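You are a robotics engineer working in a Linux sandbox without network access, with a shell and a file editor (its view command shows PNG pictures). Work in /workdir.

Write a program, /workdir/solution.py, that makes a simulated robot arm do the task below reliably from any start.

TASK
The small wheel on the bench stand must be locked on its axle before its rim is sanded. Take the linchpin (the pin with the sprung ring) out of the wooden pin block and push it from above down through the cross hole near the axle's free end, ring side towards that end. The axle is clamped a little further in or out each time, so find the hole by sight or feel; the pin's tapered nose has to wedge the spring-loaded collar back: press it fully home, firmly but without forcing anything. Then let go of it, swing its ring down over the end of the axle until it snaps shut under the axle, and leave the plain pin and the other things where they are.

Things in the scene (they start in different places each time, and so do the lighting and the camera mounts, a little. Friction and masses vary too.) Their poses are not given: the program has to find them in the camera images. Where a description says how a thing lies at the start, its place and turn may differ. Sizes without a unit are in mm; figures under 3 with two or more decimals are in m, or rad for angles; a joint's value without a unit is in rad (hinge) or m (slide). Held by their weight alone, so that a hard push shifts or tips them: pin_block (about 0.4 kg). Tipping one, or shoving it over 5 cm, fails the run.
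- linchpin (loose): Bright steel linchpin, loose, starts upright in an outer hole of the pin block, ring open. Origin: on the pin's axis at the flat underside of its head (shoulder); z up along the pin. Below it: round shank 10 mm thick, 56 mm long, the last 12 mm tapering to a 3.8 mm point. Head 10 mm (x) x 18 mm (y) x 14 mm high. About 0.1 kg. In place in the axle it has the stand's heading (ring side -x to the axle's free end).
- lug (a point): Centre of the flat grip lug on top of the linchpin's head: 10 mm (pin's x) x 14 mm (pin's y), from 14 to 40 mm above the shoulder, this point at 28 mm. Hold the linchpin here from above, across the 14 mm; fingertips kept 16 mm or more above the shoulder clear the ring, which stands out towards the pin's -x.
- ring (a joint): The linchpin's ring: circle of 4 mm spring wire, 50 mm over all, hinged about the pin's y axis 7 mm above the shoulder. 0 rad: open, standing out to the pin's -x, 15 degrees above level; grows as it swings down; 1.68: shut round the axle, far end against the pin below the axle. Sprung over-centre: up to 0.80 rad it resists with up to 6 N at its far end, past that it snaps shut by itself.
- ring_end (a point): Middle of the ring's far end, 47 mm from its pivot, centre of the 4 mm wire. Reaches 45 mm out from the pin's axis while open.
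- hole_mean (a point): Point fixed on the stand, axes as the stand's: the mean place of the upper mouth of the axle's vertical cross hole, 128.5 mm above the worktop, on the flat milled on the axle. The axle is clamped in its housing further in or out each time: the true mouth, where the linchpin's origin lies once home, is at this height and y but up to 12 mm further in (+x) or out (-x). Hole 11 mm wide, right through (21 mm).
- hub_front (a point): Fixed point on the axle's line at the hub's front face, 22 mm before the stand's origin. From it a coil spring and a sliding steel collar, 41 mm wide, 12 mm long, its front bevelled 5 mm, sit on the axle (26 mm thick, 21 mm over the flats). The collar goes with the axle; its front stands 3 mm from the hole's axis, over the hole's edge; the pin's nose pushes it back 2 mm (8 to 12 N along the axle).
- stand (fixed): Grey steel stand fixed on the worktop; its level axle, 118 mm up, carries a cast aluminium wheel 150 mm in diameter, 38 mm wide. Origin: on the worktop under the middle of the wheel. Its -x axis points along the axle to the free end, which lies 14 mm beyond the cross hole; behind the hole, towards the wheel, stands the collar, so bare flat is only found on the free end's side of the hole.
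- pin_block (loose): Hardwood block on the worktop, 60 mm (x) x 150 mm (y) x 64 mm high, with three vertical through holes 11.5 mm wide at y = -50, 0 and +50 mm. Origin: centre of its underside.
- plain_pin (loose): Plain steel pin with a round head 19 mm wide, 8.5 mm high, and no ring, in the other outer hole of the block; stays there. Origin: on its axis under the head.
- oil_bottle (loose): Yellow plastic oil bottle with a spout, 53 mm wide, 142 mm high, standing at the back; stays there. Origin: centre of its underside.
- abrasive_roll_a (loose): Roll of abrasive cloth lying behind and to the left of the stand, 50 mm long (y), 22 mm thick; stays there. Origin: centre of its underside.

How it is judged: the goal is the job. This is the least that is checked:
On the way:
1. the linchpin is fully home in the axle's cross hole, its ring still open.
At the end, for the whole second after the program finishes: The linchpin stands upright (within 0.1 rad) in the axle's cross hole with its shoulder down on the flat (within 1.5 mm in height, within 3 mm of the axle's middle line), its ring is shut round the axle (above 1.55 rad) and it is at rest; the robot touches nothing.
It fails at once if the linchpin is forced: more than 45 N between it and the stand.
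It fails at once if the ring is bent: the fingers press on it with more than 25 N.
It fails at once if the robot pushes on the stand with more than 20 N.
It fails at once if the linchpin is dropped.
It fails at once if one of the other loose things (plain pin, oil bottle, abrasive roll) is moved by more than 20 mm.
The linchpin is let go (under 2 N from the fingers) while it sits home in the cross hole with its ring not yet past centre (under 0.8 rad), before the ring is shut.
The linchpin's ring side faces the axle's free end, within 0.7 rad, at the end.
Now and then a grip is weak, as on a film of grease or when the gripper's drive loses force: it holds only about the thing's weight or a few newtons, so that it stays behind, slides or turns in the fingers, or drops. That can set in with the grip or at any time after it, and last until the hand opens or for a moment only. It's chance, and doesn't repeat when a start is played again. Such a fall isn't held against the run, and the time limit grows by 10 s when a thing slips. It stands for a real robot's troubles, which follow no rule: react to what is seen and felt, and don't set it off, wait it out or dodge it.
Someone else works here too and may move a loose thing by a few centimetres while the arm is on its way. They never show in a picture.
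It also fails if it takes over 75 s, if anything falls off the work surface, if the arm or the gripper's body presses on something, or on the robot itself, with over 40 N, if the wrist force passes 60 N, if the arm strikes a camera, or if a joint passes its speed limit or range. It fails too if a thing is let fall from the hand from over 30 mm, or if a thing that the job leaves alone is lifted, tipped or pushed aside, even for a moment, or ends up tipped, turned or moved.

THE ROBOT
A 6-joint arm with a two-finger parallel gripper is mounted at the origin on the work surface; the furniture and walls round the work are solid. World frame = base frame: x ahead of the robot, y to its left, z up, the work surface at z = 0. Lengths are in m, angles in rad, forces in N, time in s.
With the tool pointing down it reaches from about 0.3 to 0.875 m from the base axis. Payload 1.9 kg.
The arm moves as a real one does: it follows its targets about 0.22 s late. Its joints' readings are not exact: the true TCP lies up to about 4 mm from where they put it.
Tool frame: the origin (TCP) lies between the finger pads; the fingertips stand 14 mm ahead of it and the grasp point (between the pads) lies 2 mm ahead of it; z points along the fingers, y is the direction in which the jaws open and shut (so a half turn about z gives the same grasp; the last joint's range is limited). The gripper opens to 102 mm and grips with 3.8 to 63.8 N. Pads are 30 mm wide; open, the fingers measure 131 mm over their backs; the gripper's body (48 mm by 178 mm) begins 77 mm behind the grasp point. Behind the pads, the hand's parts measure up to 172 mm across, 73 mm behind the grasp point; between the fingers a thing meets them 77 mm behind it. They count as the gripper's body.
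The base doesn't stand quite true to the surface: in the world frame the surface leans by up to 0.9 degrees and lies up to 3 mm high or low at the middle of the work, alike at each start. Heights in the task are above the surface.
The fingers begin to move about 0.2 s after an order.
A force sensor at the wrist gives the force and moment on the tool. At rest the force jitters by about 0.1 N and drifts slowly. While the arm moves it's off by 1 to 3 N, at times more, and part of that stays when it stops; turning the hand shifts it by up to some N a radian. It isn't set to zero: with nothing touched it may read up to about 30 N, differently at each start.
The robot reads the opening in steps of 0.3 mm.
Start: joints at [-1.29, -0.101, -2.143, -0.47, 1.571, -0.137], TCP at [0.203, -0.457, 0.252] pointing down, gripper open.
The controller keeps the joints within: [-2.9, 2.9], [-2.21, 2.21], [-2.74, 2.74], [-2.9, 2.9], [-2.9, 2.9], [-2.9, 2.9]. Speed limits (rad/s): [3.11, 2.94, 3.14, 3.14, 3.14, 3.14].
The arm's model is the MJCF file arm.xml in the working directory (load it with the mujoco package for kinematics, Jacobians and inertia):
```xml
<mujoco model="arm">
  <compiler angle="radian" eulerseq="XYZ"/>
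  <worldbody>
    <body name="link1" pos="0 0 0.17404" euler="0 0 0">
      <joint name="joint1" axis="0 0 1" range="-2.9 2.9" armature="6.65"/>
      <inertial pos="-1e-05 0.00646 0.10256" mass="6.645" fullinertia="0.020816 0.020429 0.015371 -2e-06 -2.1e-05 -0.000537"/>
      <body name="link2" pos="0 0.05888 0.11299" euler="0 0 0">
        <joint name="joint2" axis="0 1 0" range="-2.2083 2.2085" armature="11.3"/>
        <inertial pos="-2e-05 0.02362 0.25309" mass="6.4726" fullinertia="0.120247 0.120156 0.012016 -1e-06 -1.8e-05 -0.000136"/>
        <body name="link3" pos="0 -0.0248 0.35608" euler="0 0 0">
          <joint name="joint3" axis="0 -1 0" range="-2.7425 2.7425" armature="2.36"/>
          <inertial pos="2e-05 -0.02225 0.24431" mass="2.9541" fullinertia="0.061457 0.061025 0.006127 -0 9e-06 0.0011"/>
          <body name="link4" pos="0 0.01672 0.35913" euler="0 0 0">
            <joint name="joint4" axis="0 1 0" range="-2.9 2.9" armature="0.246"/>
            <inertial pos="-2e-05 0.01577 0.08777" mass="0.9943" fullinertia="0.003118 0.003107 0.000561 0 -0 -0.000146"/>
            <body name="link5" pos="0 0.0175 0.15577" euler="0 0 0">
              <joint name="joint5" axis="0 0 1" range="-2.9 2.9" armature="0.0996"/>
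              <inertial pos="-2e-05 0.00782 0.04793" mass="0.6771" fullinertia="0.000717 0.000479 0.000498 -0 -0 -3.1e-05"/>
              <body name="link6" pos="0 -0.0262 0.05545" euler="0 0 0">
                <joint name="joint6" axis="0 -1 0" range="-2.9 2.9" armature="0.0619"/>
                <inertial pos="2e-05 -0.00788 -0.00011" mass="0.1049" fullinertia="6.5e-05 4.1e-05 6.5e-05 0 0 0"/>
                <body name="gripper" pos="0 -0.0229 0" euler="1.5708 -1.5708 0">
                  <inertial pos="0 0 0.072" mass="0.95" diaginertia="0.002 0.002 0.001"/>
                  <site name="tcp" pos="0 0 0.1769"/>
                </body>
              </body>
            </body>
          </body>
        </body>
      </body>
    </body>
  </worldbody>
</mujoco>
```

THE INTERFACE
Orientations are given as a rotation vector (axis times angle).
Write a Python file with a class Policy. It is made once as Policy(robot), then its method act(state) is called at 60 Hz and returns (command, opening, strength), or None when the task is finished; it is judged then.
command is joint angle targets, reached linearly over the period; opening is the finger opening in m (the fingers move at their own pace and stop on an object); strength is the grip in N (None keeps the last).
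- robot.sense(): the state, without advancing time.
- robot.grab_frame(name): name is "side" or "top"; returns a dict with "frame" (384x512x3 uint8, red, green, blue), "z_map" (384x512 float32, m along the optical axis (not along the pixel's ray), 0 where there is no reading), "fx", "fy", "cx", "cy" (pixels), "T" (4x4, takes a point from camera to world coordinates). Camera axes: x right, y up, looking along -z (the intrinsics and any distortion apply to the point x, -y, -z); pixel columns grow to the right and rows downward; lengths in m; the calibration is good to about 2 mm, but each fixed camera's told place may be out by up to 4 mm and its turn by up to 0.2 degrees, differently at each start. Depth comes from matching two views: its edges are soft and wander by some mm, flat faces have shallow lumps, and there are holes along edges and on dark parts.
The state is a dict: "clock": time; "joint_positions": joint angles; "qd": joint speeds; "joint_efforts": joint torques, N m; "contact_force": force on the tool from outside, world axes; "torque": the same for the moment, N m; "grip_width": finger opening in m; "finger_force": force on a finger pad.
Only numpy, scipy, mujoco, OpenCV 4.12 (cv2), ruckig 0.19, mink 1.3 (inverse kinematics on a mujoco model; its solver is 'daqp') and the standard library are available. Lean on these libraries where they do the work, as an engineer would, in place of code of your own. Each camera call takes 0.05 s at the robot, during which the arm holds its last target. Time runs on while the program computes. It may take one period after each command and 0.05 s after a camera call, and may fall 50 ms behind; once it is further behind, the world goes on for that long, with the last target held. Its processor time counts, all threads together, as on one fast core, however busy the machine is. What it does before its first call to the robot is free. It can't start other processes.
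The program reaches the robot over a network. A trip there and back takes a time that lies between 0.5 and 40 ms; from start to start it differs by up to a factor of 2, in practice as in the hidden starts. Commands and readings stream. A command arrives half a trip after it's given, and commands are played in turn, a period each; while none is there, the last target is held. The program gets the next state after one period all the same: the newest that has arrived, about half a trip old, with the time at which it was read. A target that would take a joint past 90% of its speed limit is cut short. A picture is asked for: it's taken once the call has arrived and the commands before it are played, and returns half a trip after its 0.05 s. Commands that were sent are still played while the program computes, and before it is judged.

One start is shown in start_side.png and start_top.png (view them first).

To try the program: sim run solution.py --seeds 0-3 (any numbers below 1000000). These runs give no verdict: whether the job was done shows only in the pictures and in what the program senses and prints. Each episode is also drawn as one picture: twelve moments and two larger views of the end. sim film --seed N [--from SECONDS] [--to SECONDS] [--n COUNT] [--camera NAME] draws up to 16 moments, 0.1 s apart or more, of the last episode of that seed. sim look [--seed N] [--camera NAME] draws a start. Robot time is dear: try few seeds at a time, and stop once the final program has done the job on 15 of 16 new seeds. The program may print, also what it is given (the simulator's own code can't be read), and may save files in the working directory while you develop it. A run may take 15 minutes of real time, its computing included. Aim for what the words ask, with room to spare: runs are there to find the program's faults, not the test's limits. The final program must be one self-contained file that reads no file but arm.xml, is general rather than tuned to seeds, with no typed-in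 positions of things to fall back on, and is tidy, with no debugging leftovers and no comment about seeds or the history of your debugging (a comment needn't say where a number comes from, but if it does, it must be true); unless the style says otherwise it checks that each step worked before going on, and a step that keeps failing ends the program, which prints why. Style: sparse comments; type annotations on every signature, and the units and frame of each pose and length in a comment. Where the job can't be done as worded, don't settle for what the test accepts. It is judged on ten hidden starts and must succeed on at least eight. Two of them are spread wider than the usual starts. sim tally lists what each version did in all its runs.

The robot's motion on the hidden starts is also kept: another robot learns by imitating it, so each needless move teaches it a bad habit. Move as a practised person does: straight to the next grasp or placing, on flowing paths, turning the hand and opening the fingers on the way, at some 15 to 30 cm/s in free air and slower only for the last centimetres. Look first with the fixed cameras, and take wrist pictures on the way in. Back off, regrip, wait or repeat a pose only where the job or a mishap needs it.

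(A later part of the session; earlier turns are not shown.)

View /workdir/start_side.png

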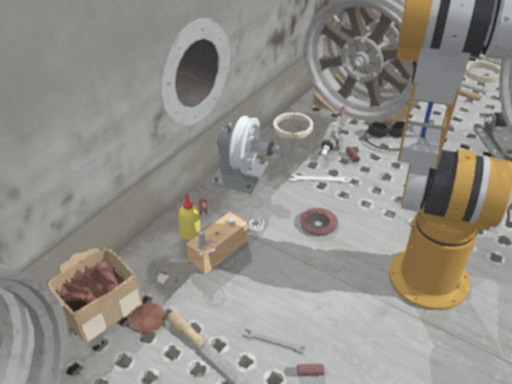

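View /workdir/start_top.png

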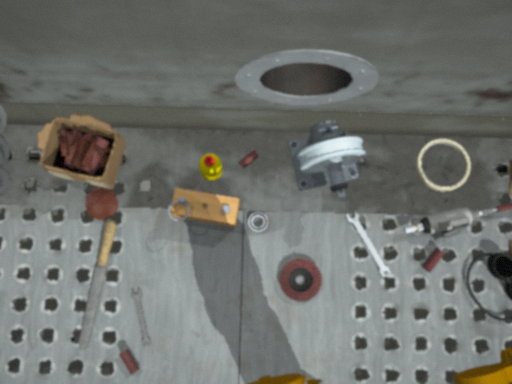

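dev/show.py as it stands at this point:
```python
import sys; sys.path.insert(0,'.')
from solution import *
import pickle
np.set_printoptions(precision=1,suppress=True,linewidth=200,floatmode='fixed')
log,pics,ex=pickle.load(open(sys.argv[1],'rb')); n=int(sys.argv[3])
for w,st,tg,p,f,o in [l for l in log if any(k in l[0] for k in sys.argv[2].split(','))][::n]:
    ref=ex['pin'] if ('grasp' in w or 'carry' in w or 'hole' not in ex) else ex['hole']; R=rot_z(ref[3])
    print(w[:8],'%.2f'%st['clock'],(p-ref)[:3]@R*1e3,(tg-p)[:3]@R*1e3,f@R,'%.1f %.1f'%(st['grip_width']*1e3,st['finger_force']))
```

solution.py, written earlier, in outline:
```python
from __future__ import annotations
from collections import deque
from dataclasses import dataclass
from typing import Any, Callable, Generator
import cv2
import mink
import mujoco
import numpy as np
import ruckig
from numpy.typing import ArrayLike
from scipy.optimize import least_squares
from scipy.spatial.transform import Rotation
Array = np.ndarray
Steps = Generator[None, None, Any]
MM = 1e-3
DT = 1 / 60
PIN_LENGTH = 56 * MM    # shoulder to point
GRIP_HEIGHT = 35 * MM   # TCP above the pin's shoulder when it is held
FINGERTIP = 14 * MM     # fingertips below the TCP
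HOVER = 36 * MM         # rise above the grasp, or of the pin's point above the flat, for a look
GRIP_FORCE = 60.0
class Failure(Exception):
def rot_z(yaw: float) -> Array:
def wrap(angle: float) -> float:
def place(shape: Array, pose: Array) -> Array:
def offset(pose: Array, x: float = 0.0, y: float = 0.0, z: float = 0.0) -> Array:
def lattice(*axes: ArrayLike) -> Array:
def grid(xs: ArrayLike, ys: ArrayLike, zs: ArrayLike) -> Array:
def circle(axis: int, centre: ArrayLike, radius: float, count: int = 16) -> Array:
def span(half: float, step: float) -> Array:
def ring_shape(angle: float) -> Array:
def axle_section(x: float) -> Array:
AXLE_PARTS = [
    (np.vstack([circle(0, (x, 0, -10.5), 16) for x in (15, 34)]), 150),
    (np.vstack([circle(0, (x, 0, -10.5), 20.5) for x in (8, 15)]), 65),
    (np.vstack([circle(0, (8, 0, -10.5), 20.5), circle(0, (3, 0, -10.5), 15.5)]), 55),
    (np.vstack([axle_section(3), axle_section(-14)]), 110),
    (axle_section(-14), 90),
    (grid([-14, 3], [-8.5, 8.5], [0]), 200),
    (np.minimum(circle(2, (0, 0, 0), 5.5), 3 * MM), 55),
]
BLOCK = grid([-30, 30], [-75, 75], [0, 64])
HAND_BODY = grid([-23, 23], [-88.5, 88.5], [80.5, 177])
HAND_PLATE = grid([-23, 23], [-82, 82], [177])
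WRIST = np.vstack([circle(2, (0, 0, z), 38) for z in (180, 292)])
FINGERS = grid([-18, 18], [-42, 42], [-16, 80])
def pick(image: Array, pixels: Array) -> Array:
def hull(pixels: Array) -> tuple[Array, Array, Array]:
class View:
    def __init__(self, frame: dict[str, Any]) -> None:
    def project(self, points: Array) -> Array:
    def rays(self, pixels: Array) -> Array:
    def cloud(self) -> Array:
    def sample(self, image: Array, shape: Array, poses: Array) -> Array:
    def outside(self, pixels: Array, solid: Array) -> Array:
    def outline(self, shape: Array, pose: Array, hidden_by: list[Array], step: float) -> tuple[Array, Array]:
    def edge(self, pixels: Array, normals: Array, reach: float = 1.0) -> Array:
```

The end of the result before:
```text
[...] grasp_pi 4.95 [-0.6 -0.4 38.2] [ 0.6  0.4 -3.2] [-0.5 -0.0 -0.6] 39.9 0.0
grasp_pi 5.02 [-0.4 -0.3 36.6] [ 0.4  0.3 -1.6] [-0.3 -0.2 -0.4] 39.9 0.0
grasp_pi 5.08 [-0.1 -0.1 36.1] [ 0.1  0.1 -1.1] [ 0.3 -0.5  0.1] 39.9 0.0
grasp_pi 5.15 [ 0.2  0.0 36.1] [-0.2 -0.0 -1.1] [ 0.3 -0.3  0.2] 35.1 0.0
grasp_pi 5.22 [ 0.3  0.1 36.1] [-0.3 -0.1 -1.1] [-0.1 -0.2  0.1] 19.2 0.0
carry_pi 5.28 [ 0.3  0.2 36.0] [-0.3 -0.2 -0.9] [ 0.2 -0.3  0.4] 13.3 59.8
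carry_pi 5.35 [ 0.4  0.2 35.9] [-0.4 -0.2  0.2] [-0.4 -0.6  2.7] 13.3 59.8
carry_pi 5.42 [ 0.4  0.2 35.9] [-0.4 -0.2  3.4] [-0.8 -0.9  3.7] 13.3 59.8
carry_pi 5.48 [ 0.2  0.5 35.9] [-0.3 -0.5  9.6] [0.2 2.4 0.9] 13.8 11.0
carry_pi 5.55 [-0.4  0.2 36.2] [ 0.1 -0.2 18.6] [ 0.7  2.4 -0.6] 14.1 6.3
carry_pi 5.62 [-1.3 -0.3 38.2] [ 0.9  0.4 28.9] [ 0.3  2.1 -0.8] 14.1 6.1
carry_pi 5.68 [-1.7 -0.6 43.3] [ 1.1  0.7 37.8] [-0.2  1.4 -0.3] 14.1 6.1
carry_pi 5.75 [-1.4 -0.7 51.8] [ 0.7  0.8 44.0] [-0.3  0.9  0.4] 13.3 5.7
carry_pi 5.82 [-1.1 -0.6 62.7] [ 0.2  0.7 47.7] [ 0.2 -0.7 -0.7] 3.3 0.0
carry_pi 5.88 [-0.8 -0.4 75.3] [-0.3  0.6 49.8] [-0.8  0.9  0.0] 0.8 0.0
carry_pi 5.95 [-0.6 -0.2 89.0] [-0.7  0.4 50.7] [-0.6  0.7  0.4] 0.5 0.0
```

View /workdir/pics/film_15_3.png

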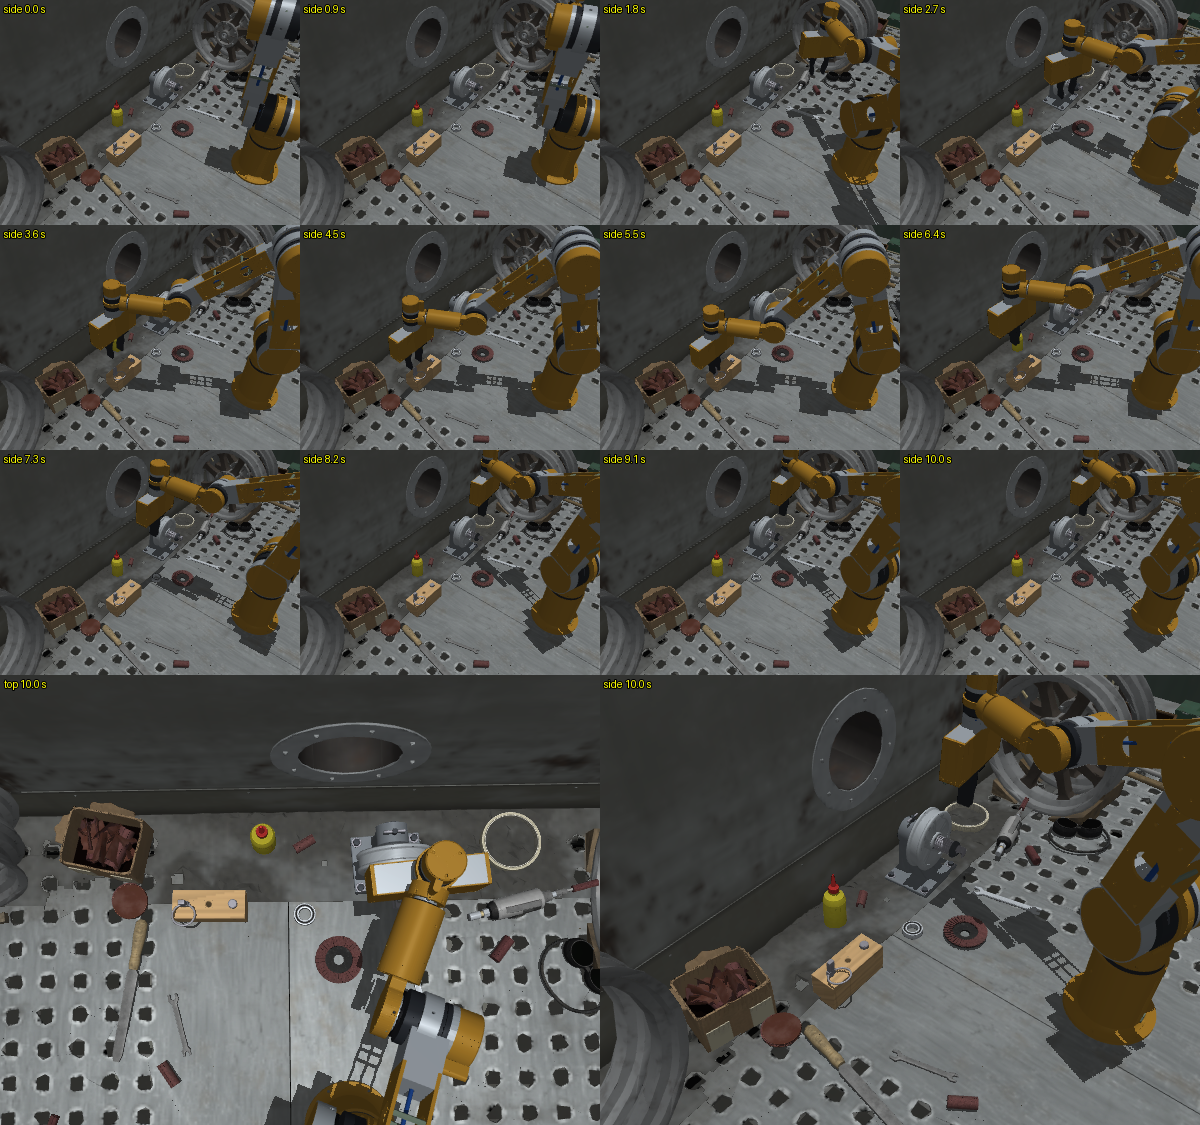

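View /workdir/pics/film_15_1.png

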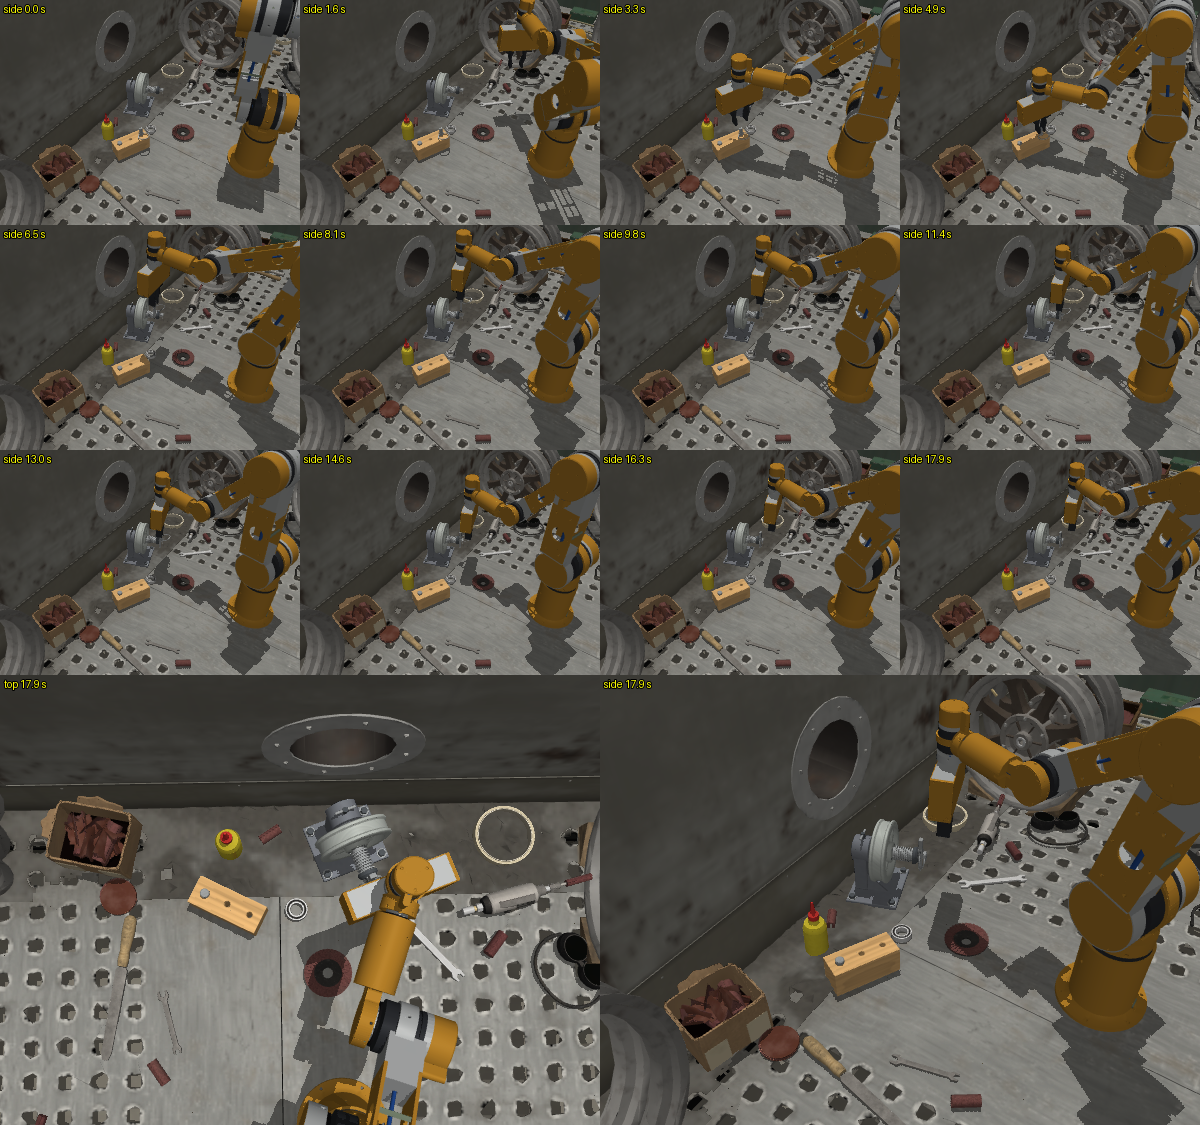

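```bash
cd /workdir; for f in 1.2224 1.1417; do python dev/show.py data/r_$f.pkl insert,release,shut 9 | tail -n 52 | head -n 46; echo; done
cat > dev/cal_tail.py <<'E'
import pickle
class Policy(Policy):
    def job(s):
        arm=s.arm; out=[]
        first={n:s.robot.grab_frame(n) for n in('top','side')}
        arm.opening=.014
        P=[(.42,-.2,.26,-.4),(.52,-.15,.26,0),(.48,-.05,.26,.4),(.40,-.05,.26,-.3),(.33,.0,.14,0),(.33,.15,.14,.4),(.33,.3,.14,-.4),(.42,.38,.24,0),(.54,.3,.24,-.4),(.54,.18,.24,.4),(.45,.1,.36,0),(.45,-.12,.36,0)]
        for p in P:
            arm.move(np.array(p),.3); yield from wait(lambda:not arm.legs); yield from pause(.6)
            out.append(({n:s.robot.grab_frame(n) for n in('top','side')},s.robot.sense(),arm.pose_of(s.robot.sense())))
        pickle.dump((first,out),open('/workdir/data/c_%.4f.pkl'%first['top']['T'][0,3],'wb'))
E
cat solution.py dev/cal_tail.py > dev/cal.py; sim run dev/cal.py --seeds 0-1; ls data
```

```text
insert_p 8.78 [-0.6 -0.1 89.1] [ 0.0 -0.0 -3.3] [ 0.4 -0.0 -0.0] 13.6 59.9
insert_p 8.93 [-0.5 -0.1 86.9] [ 0.0 -0.0 -3.3] [-0.3  0.2 -0.2] 13.6 59.9
insert_p 9.08 [-0.5 -0.1 84.8] [ 0.0 -0.0 -3.3] [ 0.3 -0.1 -0.2] 13.6 59.9
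insert_p 9.23 [-0.5 -0.1 82.7] [ 0.0  0.0 -3.3] [0.6 0.0 0.5] 13.6 59.9
insert_p 9.38 [-0.3 -0.1 80.8] [-0.1  0.1 -3.4] [0.5 0.1 0.8] 13.6 59.9
insert_p 9.53 [-0.1 -0.2 78.9] [-0.3  0.1 -3.6] [1.5 0.5 1.4] 13.6 59.9
insert_p 9.68 [ 0.1 -0.2 77.1] [-0.4  0.1 -3.6] [2.6 0.6 2.6] 13.6 59.9
insert_p 9.83 [ 0.3 -0.3 75.3] [-0.5  0.2 -6.8] [3.0 1.3 5.1] 13.6 59.9
insert_p 9.98 [ 1.2 -0.8 73.0] [ -1.2   0.8 -10.5] [ 0.7  4.4 12.4] 13.6 60.0
insert_p 10.13 [ 1.2 -0.6 67.4] [ -1.1   0.8 -11.0] [ 2.3  4.1 11.2] 13.6 60.0
insert_p 10.28 [ 1.3 -0.6 61.5] [ -1.0   1.0 -11.1] [ 2.6  4.1 11.5] 13.6 60.0
insert_p 10.43 [ 1.5 -0.5 55.6] [ -1.1   1.0 -11.2] [ 2.3  4.0 11.2] 13.6 60.0
insert_p 10.58 [ 2.0 -0.6 50.2] [ -1.5   1.3 -10.7] [ 2.6  4.7 13.9] 13.6 60.0
insert_p 10.73 [ 2.2 -0.4 44.7] [-1.5  1.3 -6.4] [ 3.8  3.3 13.1] 13.6 60.0
insert_p 10.88 [ 2.3 -0.3 41.8] [-1.5  1.4 -4.6] [ 3.6  2.9 12.7] 13.6 60.0
insert_p 11.03 [ 2.4 -0.3 40.3] [-1.4  1.5 -4.0] [ 3.3  2.3 12.4] 13.6 60.0
insert_p 11.18 [ 2.5 -0.2 39.1] [-1.3  1.5 -3.6] [ 3.3  1.8 11.8] 13.6 60.0
insert_p 11.33 [ 2.5 -0.2 38.2] [-1.2  1.5 -3.4] [ 2.9  1.8 11.7] 13.6 60.0
insert_p 11.48 [ 2.6 -0.2 37.4] [-1.2  1.5 -3.4] [ 2.9  1.0 11.4] 13.6 60.0
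insert_p 11.63 [ 2.6 -0.2 36.5] [-1.1  1.6 -3.3] [ 2.3  1.1 11.2] 13.6 60.0
insert_p 11.78 [ 2.6 -0.2 35.7] [-1.1  1.6 -3.3] [ 2.5  0.8 11.0] 13.6 60.0
insert_p 11.93 [ 2.6 -0.1 34.8] [-1.0  1.6 -3.3] [ 2.2  0.8 11.1] 13.6 60.0
insert_p 12.08 [ 2.7 -0.2 34.0] [-1.0  1.6 -3.2] [ 1.6  0.5 11.3] 13.6 60.0
insert_p 12.23 [ 2.6 -0.2 33.1] [-1.0  1.6 -3.2] [ 1.4  0.9 11.3] 13.6 60.0
insert_p 12.38 [ 2.6 -0.2 32.2] [-0.9  1.6 -3.1] [ 1.2  0.5 11.1] 13.6 60.0
insert_p 12.53 [ 2.6 -0.2 31.4] [-0.9  1.6 -3.1] [ 1.0  0.8 11.6] 13.6 60.0
insert_p 12.68 [ 2.6 -0.2 30.6] [-0.9  1.6 -3.1] [ 1.1  0.8 11.6] 13.6 60.0
insert_p 12.83 [ 2.6 -0.2 29.8] [-0.9  1.6 -3.1] [ 1.1  0.7 11.5] 13.6 60.0
insert_p 12.98 [ 2.9 -0.4 29.6] [-1.3  1.9 -3.2] [-4.0  3.8 19.6] 13.6 60.0
release_ 13.13 [ 3.1 -0.5 29.4] [-1.5  2.1 -2.1] [-7.5  5.7 25.1] 13.6 60.0
shut_rin 13.28 [ 2.3 -0.1 28.4] [-0.7  1.6 -0.5] [1.7 0.2 3.4] 18.4 0.0
shut_rin 13.43 [ 0.7  1.1 26.6] [0.9 0.5 5.5] [ 0.2 -0.2  1.2] 25.6 0.0
shut_rin 13.58 [ 0.1  1.9 28.1] [-1.9 -0.4 13.3] [-0.0 -0.0  0.8] 26.1 0.0
shut_rin 13.73 [-0.4  2.0 36.6] [-18.3  -1.2   6.4] [0.3 0.1 0.3] 26.1 0.0
shut_rin 13.88 [-10.3   1.2  42.4] [-25.3  -1.1   0.6] [ 1.2 -0.4  0.8] 26.1 0.0
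shut_rin 14.03 [-26.7   0.2  43.4] [-12.3  -0.2  -2.1] [-1.3 -0.1 -0.2] 17.7 0.0
shut_rin 14.18 [-35.5  -0.4  42.8] [-3.5  0.4 -9.3] [-0.3 -0.1  1.2] 6.4 0.0
shut_rin 14.33 [-37.8  -0.2  37.5] [ -1.2   0.2 -13.0] [-1.1  0.4  0.6] 6.1 0.0
shut_rin 14.48 [-38.7   0.2  28.6] [ -0.3  -0.2 -13.1] [-2.1  1.6  1.1] 5.9 1.8
shut_rin 14.63 [-38.8  -0.1  20.1] [ -0.2   0.1 -13.7] [-4.0  1.0  4.6] 5.9 2.4
shut_rin 14.78 [-38.7  -0.2  11.5] [ -0.3   0.2 -14.0] [-2.3  0.6  4.5] 5.9 2.4
shut_rin 14.93 [-37.9  -0.4   3.3] [ -1.1   0.4 -12.5] [2.2 0.6 5.0] 5.9 2.4
shut_rin 15.08 [-39.2   0.2  -5.7] [ 0.2 -0.2 -4.3] [ 0.4 -0.6  1.5] 5.9 0.0
shut_rin 15.23 [-39.9   0.8 -10.0] [ 0.9 -0.8  0.0] [-1.1  0.5 -0.5] 5.9 0.0
shut_rin 15.38 [-39.1   0.2  -9.6] [ 0.1 -0.2 -0.3] [-0.7  0.1  0.2] 5.9 0.0
shut_rin 15.53 [-39.0   0.1  -9.6] [-1.1 -0.1  5.7] [-0.7  0.4 -0.1] 5.9 0.0

insert_p 9.62 [-0.5 -0.2 89.5] [-0.0  0.3 -3.3] [-0.0 -0.1  0.1] 13.3 59.8
insert_p 9.78 [-0.5 -0.1 87.4] [ 0.0  0.1 -3.3] [ 0.2  0.1 -0.2] 13.3 59.8
insert_p 9.93 [-0.5  0.1 85.3] [ 0.0  0.0 -3.3] [ 0.1 -0.0 -0.3] 13.3 59.8
insert_p 10.07 [-0.3  0.1 83.4] [-0.2  0.0 -3.5] [0.5 0.1 0.8] 13.3 59.9
insert_p 10.22 [-0.1  0.1 81.5] [-0.3  0.1 -3.6] [ 1.0 -0.4  1.2] 13.3 59.9
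insert_p 10.38 [ 0.3  0.1 80.0] [-0.7  0.1 -4.0] [ 0.6 -0.6  5.3] 13.3 59.9
insert_p 10.53 [ 1.0  0.1 78.9] [-1.4  0.1 -4.4] [-0.7 -0.7 10.3] 13.3 59.9
insert_p 10.68 [ 1.6  0.1 78.2] [-2.0  0.1 -4.8] [-1.6 -0.4 13.7] 13.3 60.0
insert_p 10.82 [ 1.4  0.0 76.5] [-1.8  0.1 -5.2] [-1.2 -1.2 12.5] 13.3 60.0
insert_p 10.97 [ 1.5  0.0 75.0] [-1.9  0.2 -9.5] [-1.2 -1.5 12.6] 13.3 60.0
insert_p 11.12 [ 1.6 -0.0 70.9] [ -1.9   0.2 -11.4] [-2.0 -1.5 12.8] 13.3 60.0
insert_p 11.28 [ 1.6 -0.1 65.2] [ -1.9   0.3 -11.7] [-1.4 -1.8 12.8] 13.3 60.0
insert_p 11.43 [ 1.6 -0.2 59.4] [ -1.9   0.3 -11.9] [-1.2 -2.5 12.8] 13.3 60.0
insert_p 11.57 [ 2.4 -0.2 54.2] [ -2.6   0.3 -12.7] [-0.8 -2.8 16.7] 13.3 60.1
insert_p 11.72 [ 2.4 -0.3 48.3] [-2.6  0.4 -9.0] [ 0.3 -3.2 15.3] 13.3 60.0
insert_p 11.88 [ 2.5 -0.4 44.1] [-2.6  0.3 -5.8] [ 1.0 -3.9 15.6] 13.3 60.0
insert_p 12.03 [ 2.5 -0.4 42.4] [-2.6  0.1 -5.0] [ 0.2 -4.0 15.8] 13.3 60.0
insert_p 12.18 [ 2.6 -0.4 41.3] [-2.6  0.0 -4.8] [ 0.1 -3.8 15.2] 13.3 60.0
insert_p 12.32 [ 2.6 -0.5 40.3] [-2.6 -0.2 -4.4] [ 0.1 -4.2 15.4] 13.3 60.0
insert_p 12.47 [ 2.6 -0.5 39.5] [-2.5 -0.3 -4.1] [ 0.2 -4.4 15.5] 13.3 60.0
insert_p 12.62 [ 2.5 -0.6 38.8] [-2.4 -0.4 -3.9] [ 0.1 -4.1 14.4] 13.3 60.0
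insert_p 12.78 [ 2.5 -0.7 38.2] [-2.4 -0.4 -3.8] [-0.5 -3.0 15.0] 13.3 60.0
insert_p 12.93 [ 2.5 -0.7 37.7] [-2.3 -0.4 -3.8] [-0.8 -2.6 14.7] 13.3 60.0
insert_p 13.07 [ 2.5 -0.8 37.1] [-2.3 -0.5 -3.8] [-0.4 -2.6 14.5] 13.3 60.0
insert_p 13.22 [ 2.5 -0.9 36.5] [-2.2 -0.5 -3.8] [-0.5 -2.6 14.3] 13.3 60.0
insert_p 13.38 [ 2.4 -0.9 35.9] [-2.2 -0.5 -3.8] [-0.5 -2.3 14.3] 13.3 60.0
insert_p 13.53 [ 2.5 -0.9 35.3] [-2.2 -0.5 -3.7] [-0.6 -2.2 14.4] 13.3 60.0
insert_p 13.68 [ 2.5 -1.0 34.8] [-2.2 -0.6 -3.7] [-0.3 -2.0 14.2] 13.3 60.0
insert_p 13.82 [ 2.7 -1.0 34.4] [-2.5 -0.6 -3.9] [-3.1 -2.3 18.0] 13.3 60.0
release_ 13.97 [ 2.9 -1.0 34.3] [-2.8 -0.6 -3.4] [-6.2 -2.2 22.3] 13.3 60.0
release_ 14.12 [ 2.9 -1.0 34.3] [-2.8 -0.6 -1.9] [-3.6 -2.0 18.4] 13.8 2.5
shut_rin 14.28 [-0.3 -0.6 31.1] [ 0.4 -1.0  3.5] [-0.1  0.4  0.5] 25.3 0.0
shut_rin 14.43 [-1.2 -1.0 31.8] [-1.1 -0.5 10.2] [0.4 0.1 0.4] 25.9 0.0
shut_rin 14.57 [-1.6 -1.3 38.0] [-16.1   0.5   5.0] [-0.3  0.2  0.4] 26.1 0.0
shut_rin 14.72 [-10.4  -1.4  42.5] [-24.6   1.2   0.5] [0.8 0.7 1.4] 26.1 0.0
shut_rin 14.88 [-26.0  -1.1  43.4] [-13.0   1.1  -1.6] [-0.7 -0.4 -1.0] 17.7 0.0
shut_rin 15.03 [-35.0  -0.4  43.3] [-4.0  0.4 -8.8] [-1.1 -0.9 -0.2] 6.4 0.0
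shut_rin 15.18 [-37.6  -0.1  38.4] [ -1.4   0.1 -12.9] [-0.8 -0.1 -0.2] 6.1 0.0
shut_rin 15.32 [-38.7  -0.1  29.6] [ -0.3   0.1 -13.1] [-2.2 -0.5  2.0] 5.9 2.0
shut_rin 15.47 [-38.9  -0.1  20.9] [ -0.1   0.1 -13.4] [-4.5 -1.2  4.7] 5.9 2.4
shut_rin 15.62 [-38.8  -0.1  12.4] [ -0.2   0.1 -13.9] [-3.1 -1.2  4.5] 5.9 2.3
shut_rin 15.78 [-37.8  -0.1   4.4] [ -1.2   0.1 -13.2] [2.4 0.5 4.6] 5.9 2.3
shut_rin 15.93 [-38.8  -0.0  -4.7] [-0.2  0.0 -5.3] [1.8 0.4 1.4] 5.9 0.0
shut_rin 16.07 [-40.3  -0.1 -10.0] [1.3 0.1 0.0] [-0.5 -0.4 -0.6] 5.9 0.0
shut_rin 16.23 [-39.3  -0.0  -9.7] [ 0.3  0.0 -0.3] [-0.2 -0.5 -0.5] 5.9 0.0
shut_rin 16.38 [-39.0  -0.0  -9.6] [-0.8  0.0  4.2] [-0.1 -0.6 -0.7] 5.9 0.0

seed 0: ran (22.39 s)
  peaks (forces smoothed over 0.04 s; joint_speed as a share of its limit): {'wrist_N': 0.93, 'joint_speed': 0.62}
seed 1: ran (22.52 s, 0.06 s of it while the program computed)
  peaks (forces smoothed over 0.04 s; joint_speed as a share of its limit): {'wrist_N': 0.93, 'joint_speed': 0.62}
seed 0 drawn, picture: /workdir/pics/film_17_0.png
seed 1 drawn, picture: /workdir/pics/film_17_1.png
2 run
c_0.2782.pkl
c_0.2804.pkl
e_-0.0536.pkl
e_-0.0773.pkl
e_-0.1199.pkl
g0.pkl
g1.pkl
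g2.pkl
g3.pkl
g4.pkl
g5.pkl
g6.pkl
g7.pkl
r_1.1417.pkl
r_1.1516.pkl
r_1.2224.pkl
r_1.3347.pkl
```

```bash
cd /workdir; cat > dev/calfit.py <<'E'
import sys; sys.path.insert(0,'.')
from solution import *
import pickle,glob
np.set_printoptions(precision=2,suppress=True,linewidth=200)
for fn in sorted(glob.glob('data/c_*.pkl')):
    first,out=pickle.load(open(fn,'rb'))
    for cam in('top','side'):
        V=[View(o[0][cam]) for o in out]; S=np.array([hand_shift(v,o[2]) for v,o in zip(V,out)]); P=np.array([o[2][:3]+[0,0,.14] for o in out]); v=V[0]; uv=v.project(P)
        def res(x,mode):
            Q=v.eye+Rotation.from_rotvec(x[3:6]*1e-3).apply(P-v.eye)+x[:3]*1e-3
            p=v.project(Q)-v.centre; r2=((p/v.focal)**2).sum(1,keepdims=True)
            p=p*(1+(mode&1)*x[6]*.01+(mode>>1&1)*x[7]*.1*r2)
            return np.r_[(p+v.centre-uv-S).ravel(),x[:3]*.05,x[3:]*.01]
        print(fn,cam)
        for mode in range(3):
            r=least_squares(res,np.zeros(8),args=(mode,),loss='soft_l1',f_scale=.3); print('  ',mode,r.x,np.sqrt(np.mean(r.fun[:-8]**2)))
            if mode==0: R=r.fun[:-8].reshape(-1,2)
        print(np.c_[[o[2] for o in out],uv-v.centre,S,-R])
E
python dev/calfit.py
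```

```text
data/c_0.2782.pkl top
   0 [-1.86  2.58  8.72 -1.83 -5.09 -4.3   0.    0.  ] 0.30858988072041343
   1 [-0.81  2.44 -0.28 -1.76 -5.43 -4.24  0.92  0.  ] 0.30795810199524287
   2 [-1.81  2.56  8.59 -1.82 -5.06 -4.3   0.    0.02] 0.30881942469608775
[[   0.42   -0.2     0.26   -0.4   175.85    7.04    1.38   -1.62   -0.26    0.29]
 [   0.52   -0.15    0.26   -0.    144.94  -49.69    1.88   -2.25    0.25    0.35]
 [   0.48   -0.05    0.26    0.4    88.29  -27.6     1.25   -2.88    0.32   -0.28]
 [   0.4    -0.05    0.26   -0.3    89.01   18.05    0.75   -2.25    0.04   -0.09]
 [   0.33   -0.      0.14   -0.     53.92   60.91    0.5    -2.88    0.21   -0.85]
 [   0.33    0.15    0.14    0.4   -24.83   61.7     0.12   -2.25    0.44    0.11]
 [   0.33    0.3     0.14   -0.4  -103.74   61.37   -1.12   -3.     -0.25   -0.3 ]
 [   0.42    0.38    0.24   -0.   -157.56    7.11   -1.5    -3.25   -0.21    0.02]
 [   0.54    0.3     0.24   -0.4  -109.93  -59.12   -1.25   -3.38   -0.56    0.28]
 [   0.54    0.18    0.24    0.4   -42.81  -58.85    0.12   -3.12    0.25    0.27]
 [   0.45    0.1     0.36    0.      2.23  -21.82   -0.12   -3.     -0.05   -0.13]
 [   0.45   -0.12    0.36    0.    142.86  -21.2     1.25   -2.38   -0.18   -0.06]]
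data/c_0.2782.pkl side
   0 [ 5.92  3.7  -3.54  0.28  3.5  -4.05  0.    0.  ] 0.18484131273687965
   1 [ 5.57  4.3  -3.15  0.13  3.43 -4.1  -0.08  0.  ] 0.18499335235700562
   2 [ 6.55  2.84 -3.52  0.83  3.92 -4.02  0.    0.14] 0.1839921628794249
[[   0.42   -0.2     0.26   -0.4    75.84 -147.17   -0.38    2.62   -0.02    0.13]
 [   0.52   -0.15    0.26   -0.     30.32 -149.91    0.12    2.12    0.38   -0.39]
 [   0.48   -0.05    0.26    0.4    21.77 -129.55   -0.25    2.62    0.18    0.08]
 [   0.4    -0.05    0.26   -0.3    51.46 -119.97   -0.75    2.75   -0.16    0.21]
 [   0.33   -0.      0.14   -0.     62.84  -56.41   -0.62    2.     -0.05   -0.37]
 [   0.33    0.15    0.14    0.4    28.41  -21.48   -0.88    2.62   -0.07    0.25]
 [   0.33    0.3     0.14   -0.4   -13.21   18.87   -0.88    2.12    0.15   -0.23]
 [   0.42    0.38    0.24   -0.    -81.2   -15.68   -1.      2.5     0.04   -0.01]
 [   0.54    0.3     0.24   -0.4   -99.98  -58.81   -0.62    2.5    -0.07   -0.03]
 [   0.54    0.18    0.24    0.4   -61.19  -85.74   -0.62    2.75   -0.15    0.21]
 [   0.45    0.1     0.36    0.     -5.63 -141.39   -1.      2.88   -0.16    0.06]
 [   0.45   -0.12    0.36    0.     50.79 -178.73   -0.5     2.62    0.06   -0.09]]
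data/c_0.2804.pkl top
   0 [-4.99  2.18  6.33  1.74 -3.32 -1.82  0.    0.  ] 0.2563072155091162
   1 [-4.06  1.96 -0.98  1.86 -3.34 -1.83  0.75  0.  ] 0.252564004746494
   2 [-4.79  2.12  5.89  1.78 -3.18 -1.83 -0.    0.07] 0.25768131326244514
[[   0.42   -0.2     0.26   -0.4   165.67  -10.18   -1.      0.88   -0.      0.07]
 [   0.52   -0.15    0.26   -0.    133.9   -66.45   -0.88    0.62    0.16    0.31]
 [   0.48   -0.05    0.26    0.4    77.47  -42.97   -1.12   -0.12    0.35   -0.5 ]
 [   0.4    -0.05    0.26   -0.3    79.      2.83   -1.62    0.38   -0.04   -0.34]
 [   0.33   -0.      0.14   -0.     45.37   46.34   -1.75    0.      0.07   -0.66]
 [   0.33    0.15    0.14    0.4   -33.37   48.95   -2.25    0.62    0.05    0.1 ]
 [   0.33    0.3     0.14   -0.4  -112.44   50.45   -3.25    0.38   -0.44   -0.01]
 [   0.42    0.38    0.24   -0.   -168.58   -2.57   -3.25    0.      0.07   -0.12]
 [   0.54    0.3     0.24   -0.4  -122.39  -70.35   -3.12    0.     -0.29    0.33]
 [   0.54    0.18    0.24    0.4   -54.76  -71.56   -2.12    0.      0.19    0.18]
 [   0.45    0.1     0.36    0.     -9.51  -35.11   -2.38    0.5    -0.14    0.01]
 [   0.45   -0.12    0.36    0.    131.59  -37.63   -1.25    0.88   -0.09    0.1 ]]
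data/c_0.2804.pkl side
   0 [ 5.75  1.54 -1.89 -2.85 -0.07 -5.26  0.    0.  ] 0.15767741798390814
   1 [ 4.9   2.97 -0.98 -3.24 -0.3  -5.36 -0.19  0.  ] 0.15721504323642832
   2 [ 6.42  0.69 -1.95 -2.33  0.33 -5.29 -0.    0.14] 0.15333807308783948
[[   0.42   -0.2     0.26   -0.4    72.23 -148.39    0.62   -0.88    0.04    0.06]
 [   0.52   -0.15    0.26   -0.     26.93 -151.11    1.12   -1.12    0.49   -0.14]
 [   0.48   -0.05    0.26    0.4    19.   -130.1     0.25   -0.75   -0.19    0.24]
 [   0.4    -0.05    0.26   -0.3    48.75 -120.35    0.25   -0.88   -0.07    0.07]
 [   0.33   -0.      0.14   -0.     60.25  -57.3     0.12   -1.25   -0.06   -0.26]
 [   0.33    0.15    0.14    0.4    26.99  -21.68   -0.25   -1.     -0.18    0.1 ]
 [   0.33    0.3     0.14   -0.4   -13.15   19.41   -0.12   -1.38    0.19   -0.08]
 [   0.42    0.38    0.24   -0.    -80.11  -13.42   -0.25   -1.38   -0.02   -0.02]
 [   0.54    0.3     0.24   -0.4  -100.31  -57.33    0.25   -1.25    0.04    0.02]
 [   0.54    0.18    0.24    0.4   -62.52  -85.12    0.25   -1.     -0.05    0.14]
 [   0.45    0.1     0.36    0.     -7.1  -140.21    0.     -1.     -0.12   -0.05]
 [   0.45   -0.12    0.36    0.     47.79 -179.07    0.62   -1.      0.16   -0.08]]
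```

```bash
cd /workdir; cat > dev/calfit2.py <<'E'
import sys; sys.path.insert(0,'.')
import solution as S_
from solution import *
import pickle,glob
np.set_printoptions(precision=2,suppress=True,linewidth=200)
arm=Arm(); D=[]
for fn in sorted(glob.glob('data/c_*.pkl')):
    first,out=pickle.load(open(fn,'rb'))
    for cam in('top','side'): D.append((cam,[View(o[0][cam]) for o in out],[o[2] for o in out]))
chan={'ratio':lambda v:v.warmth,'ratio200':lambda v:(v.rgb[...,0]-v.rgb[...,2])/(v.rgb[...,0]+v.rgb[...,2]+200),'r-b':lambda v:(v.rgb[...,0]-v.rgb[...,2])/255,'.4r-b':lambda v:(.4*v.rgb[...,0]-v.rgb[...,2])/255,'-b':lambda v:-v.rgb[...,2]/255}
# per-edge normal offsets against a rigid camera fit
def groups(v,hand):
    hid=arm_solids(hand); G={}
    margin = place(HAND_PLATE * (1.1, 0.97, 1), hand)
    b,n=v.outline(HAND_BODY,hand,hid+[margin],1.5)
    lo=b[:,2]<.0806; hi=b[:,2]>.1769; end=abs(b[:,1])>.0884
    for k,m in(('lo_long',lo&~end),('lo_end',lo&end),('hi_end',hi&end),('vert',~lo&~hi)):
        for s in(1,-1):
            mm=m&((b[:,1]*s>0))
            G[k,s]=(b[mm],n[mm])
    p,a=v.outline(HAND_PLATE,hand,hid,1.5); bo=v.outside(v.project(place(p,hand))+2*a,place(HAND_BODY,hand))<0
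    end=abs(p[:,1])>.0819
    for k,m in(('pl_long',bo&~end),('pl_end',bo&end)):
        for s in(1,-1):
            mm=m&(p[:,1]*s>0); G[k,s]=(p[mm],-a[mm])
    cap=np.vstack([circle(2,(0,0,z),25,32) for z in(256,291.5)])
    c,n=v.outline(cap,hand,[place(np.vstack([circle(2,(0,0,256),27),circle(2,(0,0,180),33)]),hand)],1.5)
    G['cap',0]=(c,n)
    return G
import collections
for name,f in chan.items():
  for cam0 in('top','side'):
    acc=collections.defaultdict(list)
    for cam,V,H in D:
        if cam!=cam0: continue
        S=np.array([hand_shift(v,h) for v,h in zip(V,H)]); P=np.array([h[:3]+[0,0,.14] for h in H]); v=V[0]
        def pr(x,P):
            Q=v.eye+Rotation.from_rotvec(x[3:6]*1e-3).apply(P-v.eye)+x[:3]*1e-3
            return (v.project(Q)-v.centre)*(1+x[6]*.01)+v.centre
        x=least_squares(lambda x:np.r_[(pr(x,P)-v.project(P)-S).ravel(),x[:3]*.05,x[3:]*.01],np.zeros(7)).x
        for vv,h in zip(V,H):
            im=f(vv)
            for k,(p,n) in groups(vv,h).items():
                if len(p)<4: continue
                uv=pr(x,place(p,h)); t=span(2,.05)[:,None,None]
                s=(pick(im,uv+(t-1)*n)-pick(im,uv+(t+1)*n)).mean(1); acc[k[0]].append((t.ravel()[s.argmax()],s.max()))
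    print(name,cam0,{k:'%.2f±%.2f(%.2f)'%(np.median(a,0)[0],np.std(a,0)[0],np.median(a,0)[1]) for k,a in acc.items()})
E
python dev/calfit2.py
```

```text
ratio top {'lo_long': '-0.55±0.43(0.29)', 'lo_end': '-0.53±0.25(0.31)', 'hi_end': '-0.28±0.45(0.31)', 'vert': '-0.60±0.39(0.30)', 'pl_long': '-0.75±0.38(0.30)', 'pl_end': '-1.10±0.65(0.36)', 'cap': '-0.10±0.51(0.39)'}
ratio side {'lo_long': '-0.28±0.50(0.20)', 'lo_end': '-0.75±0.39(0.21)', 'vert': '0.05±0.34(0.22)', 'pl_long': '-0.60±0.23(0.22)', 'pl_end': '-0.70±0.13(0.21)', 'cap': '0.95±0.68(0.15)'}
ratio200 top {'lo_long': '-0.25±0.49(0.15)', 'lo_end': '-0.47±0.21(0.17)', 'hi_end': '-0.35±0.44(0.22)', 'vert': '-0.50±0.38(0.17)', 'pl_long': '-0.40±0.39(0.17)', 'pl_end': '-1.05±0.68(0.25)', 'cap': '0.00±0.50(0.26)'}
ratio200 side {'lo_long': '-0.28±0.43(0.13)', 'lo_end': '-0.75±0.37(0.14)', 'vert': '0.05±0.33(0.14)', 'pl_long': '-0.35±0.25(0.14)', 'pl_end': '-0.60±0.13(0.15)', 'cap': '0.90±0.69(0.11)'}
r-b top {'lo_long': '-0.05±0.55(0.17)', 'lo_end': '-0.28±0.22(0.19)', 'hi_end': '-0.35±0.43(0.39)', 'vert': '-0.47±0.38(0.22)', 'pl_long': '0.20±0.33(0.27)', 'pl_end': '-0.93±0.70(0.42)', 'cap': '0.10±0.45(0.42)'}
r-b side {'lo_long': '-0.28±0.30(0.21)', 'lo_end': '-0.73±0.34(0.22)', 'vert': '0.05±0.31(0.23)', 'pl_long': '-0.08±0.22(0.23)', 'pl_end': '-0.35±0.18(0.29)', 'cap': '0.88±0.72(0.22)'}
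.4r-b top {'lo_long': '0.10±0.38(0.19)', 'lo_end': '-0.30±0.16(0.23)', 'hi_end': '-0.35±0.45(0.26)', 'vert': '-0.28±0.34(0.22)', 'pl_long': '-0.18±0.40(0.39)', 'pl_end': '-0.93±0.70(0.43)', 'cap': '0.05±0.49(0.31)'}
.4r-b side {'lo_long': '-0.35±0.42(0.13)', 'lo_end': '-0.75±0.30(0.16)', 'vert': '0.05±0.30(0.17)', 'pl_long': '-0.30±0.24(0.34)', 'pl_end': '-0.58±0.12(0.32)', 'cap': '0.88±0.62(0.10)'}
-b top {'lo_long': '0.12±0.33(0.22)', 'lo_end': '-0.25±0.17(0.25)', 'hi_end': '-0.40±0.47(0.18)', 'vert': '-0.18±0.34(0.19)', 'pl_long': '-0.38±0.39(0.48)', 'pl_end': '-0.93±0.68(0.44)', 'cap': '-0.05±0.51(0.25)'}
-b side {'lo_long': '-0.45±1.23(0.09)', 'lo_end': '-0.88±0.62(0.12)', 'vert': '0.05±0.35(0.13)', 'pl_long': '-0.40±0.23(0.41)', 'pl_end': '-0.80±0.15(0.35)', 'cap': '1.08±0.70(0.04)'}
```

```bash
cd /workdir; cat > dev/calfit3.py <<'E'
import sys; sys.path.insert(0,'.')
from solution import *
import pickle,glob,collections
np.set_printoptions(precision=2,suppress=True,linewidth=200)
D=[]
for fn in sorted(glob.glob('data/c_*.pkl')):
    first,out=pickle.load(open(fn,'rb'))
    for cam in('top','side'): D.append((cam,[View(o[0][cam]) for o in out],[o[2] for o in out]))
def shapes(g):
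    hx,hy,zb,zt,px,py,zp,rc,zc=g
    return grid([-hx,hx],[-hy,hy],[zb,zt]),grid([-px,px],[-py,py],[zp]),np.vstack([circle(2,(0,0,z),rc,32) for z in(zc-35,zc)])
g=np.array([23,88.5,80.5,177,23,83,177,25,291.5]); X=np.zeros((4,6)); sc=np.array([.8,0])
def pr(v,x,s,P):
    Q=v.eye+Rotation.from_rotvec(x[3:6]*1e-3).apply(P-v.eye)+x[:3]*1e-3
    return (v.project(Q)-v.centre)*(1+s*.01)+v.centre
for i,(cam,V,H) in enumerate(D):
    S=np.array([hand_shift(v,h) for v,h in zip(V,H)]); P=np.array([h[:3]+[0,0,.14] for h in H]); v=V[0]
    X[i]=least_squares(lambda x:np.r_[(pr(v,x,sc[i%2],P)-v.project(P)-S).ravel(),x[:3]*.05,x[3:]*.01],np.zeros(6)).x
for it in range(3):
    M=[]; body,plate,cap=shapes(g)
    for i,(cam,V,H) in enumerate(D):
        for v,h in zip(V,H):
            im=(.5*v.rgb[...,0]-v.rgb[...,2])/255; hid=arm_solids(h)
            b,n=v.outline(body,h,hid+[place(plate*(1.1,.97,1),h)],1.5)
            p,a=v.outline(plate,h,hid,1.5); bo=v.outside(v.project(place(p,h))+2*a,place(body,h))<0
            L=[(0,b,n),(1,p[bo],-a[bo])]
            if cam=='top' or h[2]<.25: L.append((2,*v.outline(cap,h,[place(np.vstack([circle(2,(0,0,256),27),circle(2,(0,0,180),33)]),h)],1.5)))
            for k,p,n in L:
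                key=np.round(np.arctan2(n[:,0],n[:,1])/(.8 if k==2 else .05))
                for kk in np.unique(key):
                    m=key==kk
                    if m.sum()<4: continue
                    uv=pr(v,X[i],sc[i%2],place(p[m],h)); t=span(2,.05)[:,None,None]
                    s=(pick(im,uv+(t-1)*n[m])-pick(im,uv+(t+1)*n[m])).mean(1)
                    if s.max()>.08: M.append((i,v,h,k,p[m],n[m],uv+t.ravel()[s.argmax()]*n[m],g.copy()))
    def res(z):
        G=z[:9];r=[]
        for i,v,h,k,p,n,uv,g0 in M:
            if k==0: q=np.c_[p[:,0]*G[0]/g0[0],p[:,1]*G[1]/g0[1],np.interp(p[:,2],g0[2:4]*MM,G[2:4]*MM)]
            elif k==1: q=p*G[4:7]/g0[4:7]
            else: q=np.c_[p[:,:2]*G[7]/g0[7],p[:,2]+(G[8]-g0[8])*MM]
            r.append(((pr(v,z[11:].reshape(4,6)[i],z[9+i%2],place(q,h))-uv)*n).sum(1).mean())
        return np.r_[r,z[11:]*.05,(G[3]-176.9)*3]
    r=least_squares(res,np.r_[g,sc,X.ravel()],loss='soft_l1',f_scale=.25,max_nfev=8); g=r.x[:9];sc=r.x[9:11];X=r.x[11:].reshape(4,6)
    print(g,sc,np.median(abs(r.fun[:len(M)])))
print(X)
for c in(0,1):
    for k in range(3):
        e=np.array([f for f,m in zip(r.fun,M) if m[0]%2==c and m[3]==k]); print(c,k,len(e),np.median(e).round(2),e.std().round(2),np.median(abs(e)).round(2))
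E
python dev/calfit3.py
```

```text
[ 22.98  88.21  78.59 176.92  22.74  84.1  172.82  26.29 287.85] [0.96 0.17] 0.19238423075612673
[ 23.01  88.22  78.67 176.9   22.68  84.08 172.79  26.6  287.36] [ 1.82 -0.21] 0.1850244504899505
[ 23.01  88.19  78.61 176.9   22.67  84.08 172.72  26.57 287.38] [ 1.7  -0.26] 0.19266831992268868
[[  2.36   0.92  -9.5   -0.65  -3.71  -3.42]
 [  0.93   3.46   4.47   2.6    2.32  -1.44]
 [ -2.51   2.29 -12.4    1.21  -3.19  -1.1 ]
 [  1.04   1.25   6.7   -0.52  -0.42  -2.32]]
0 0 125 0.04 0.35 0.24
0 1 68 -0.01 0.18 0.11
0 2 120 0.03 0.33 0.21
1 0 90 -0.11 0.27 0.23
1 1 48 0.04 0.23 0.18
1 2 61 -0.07 0.42 0.19
```

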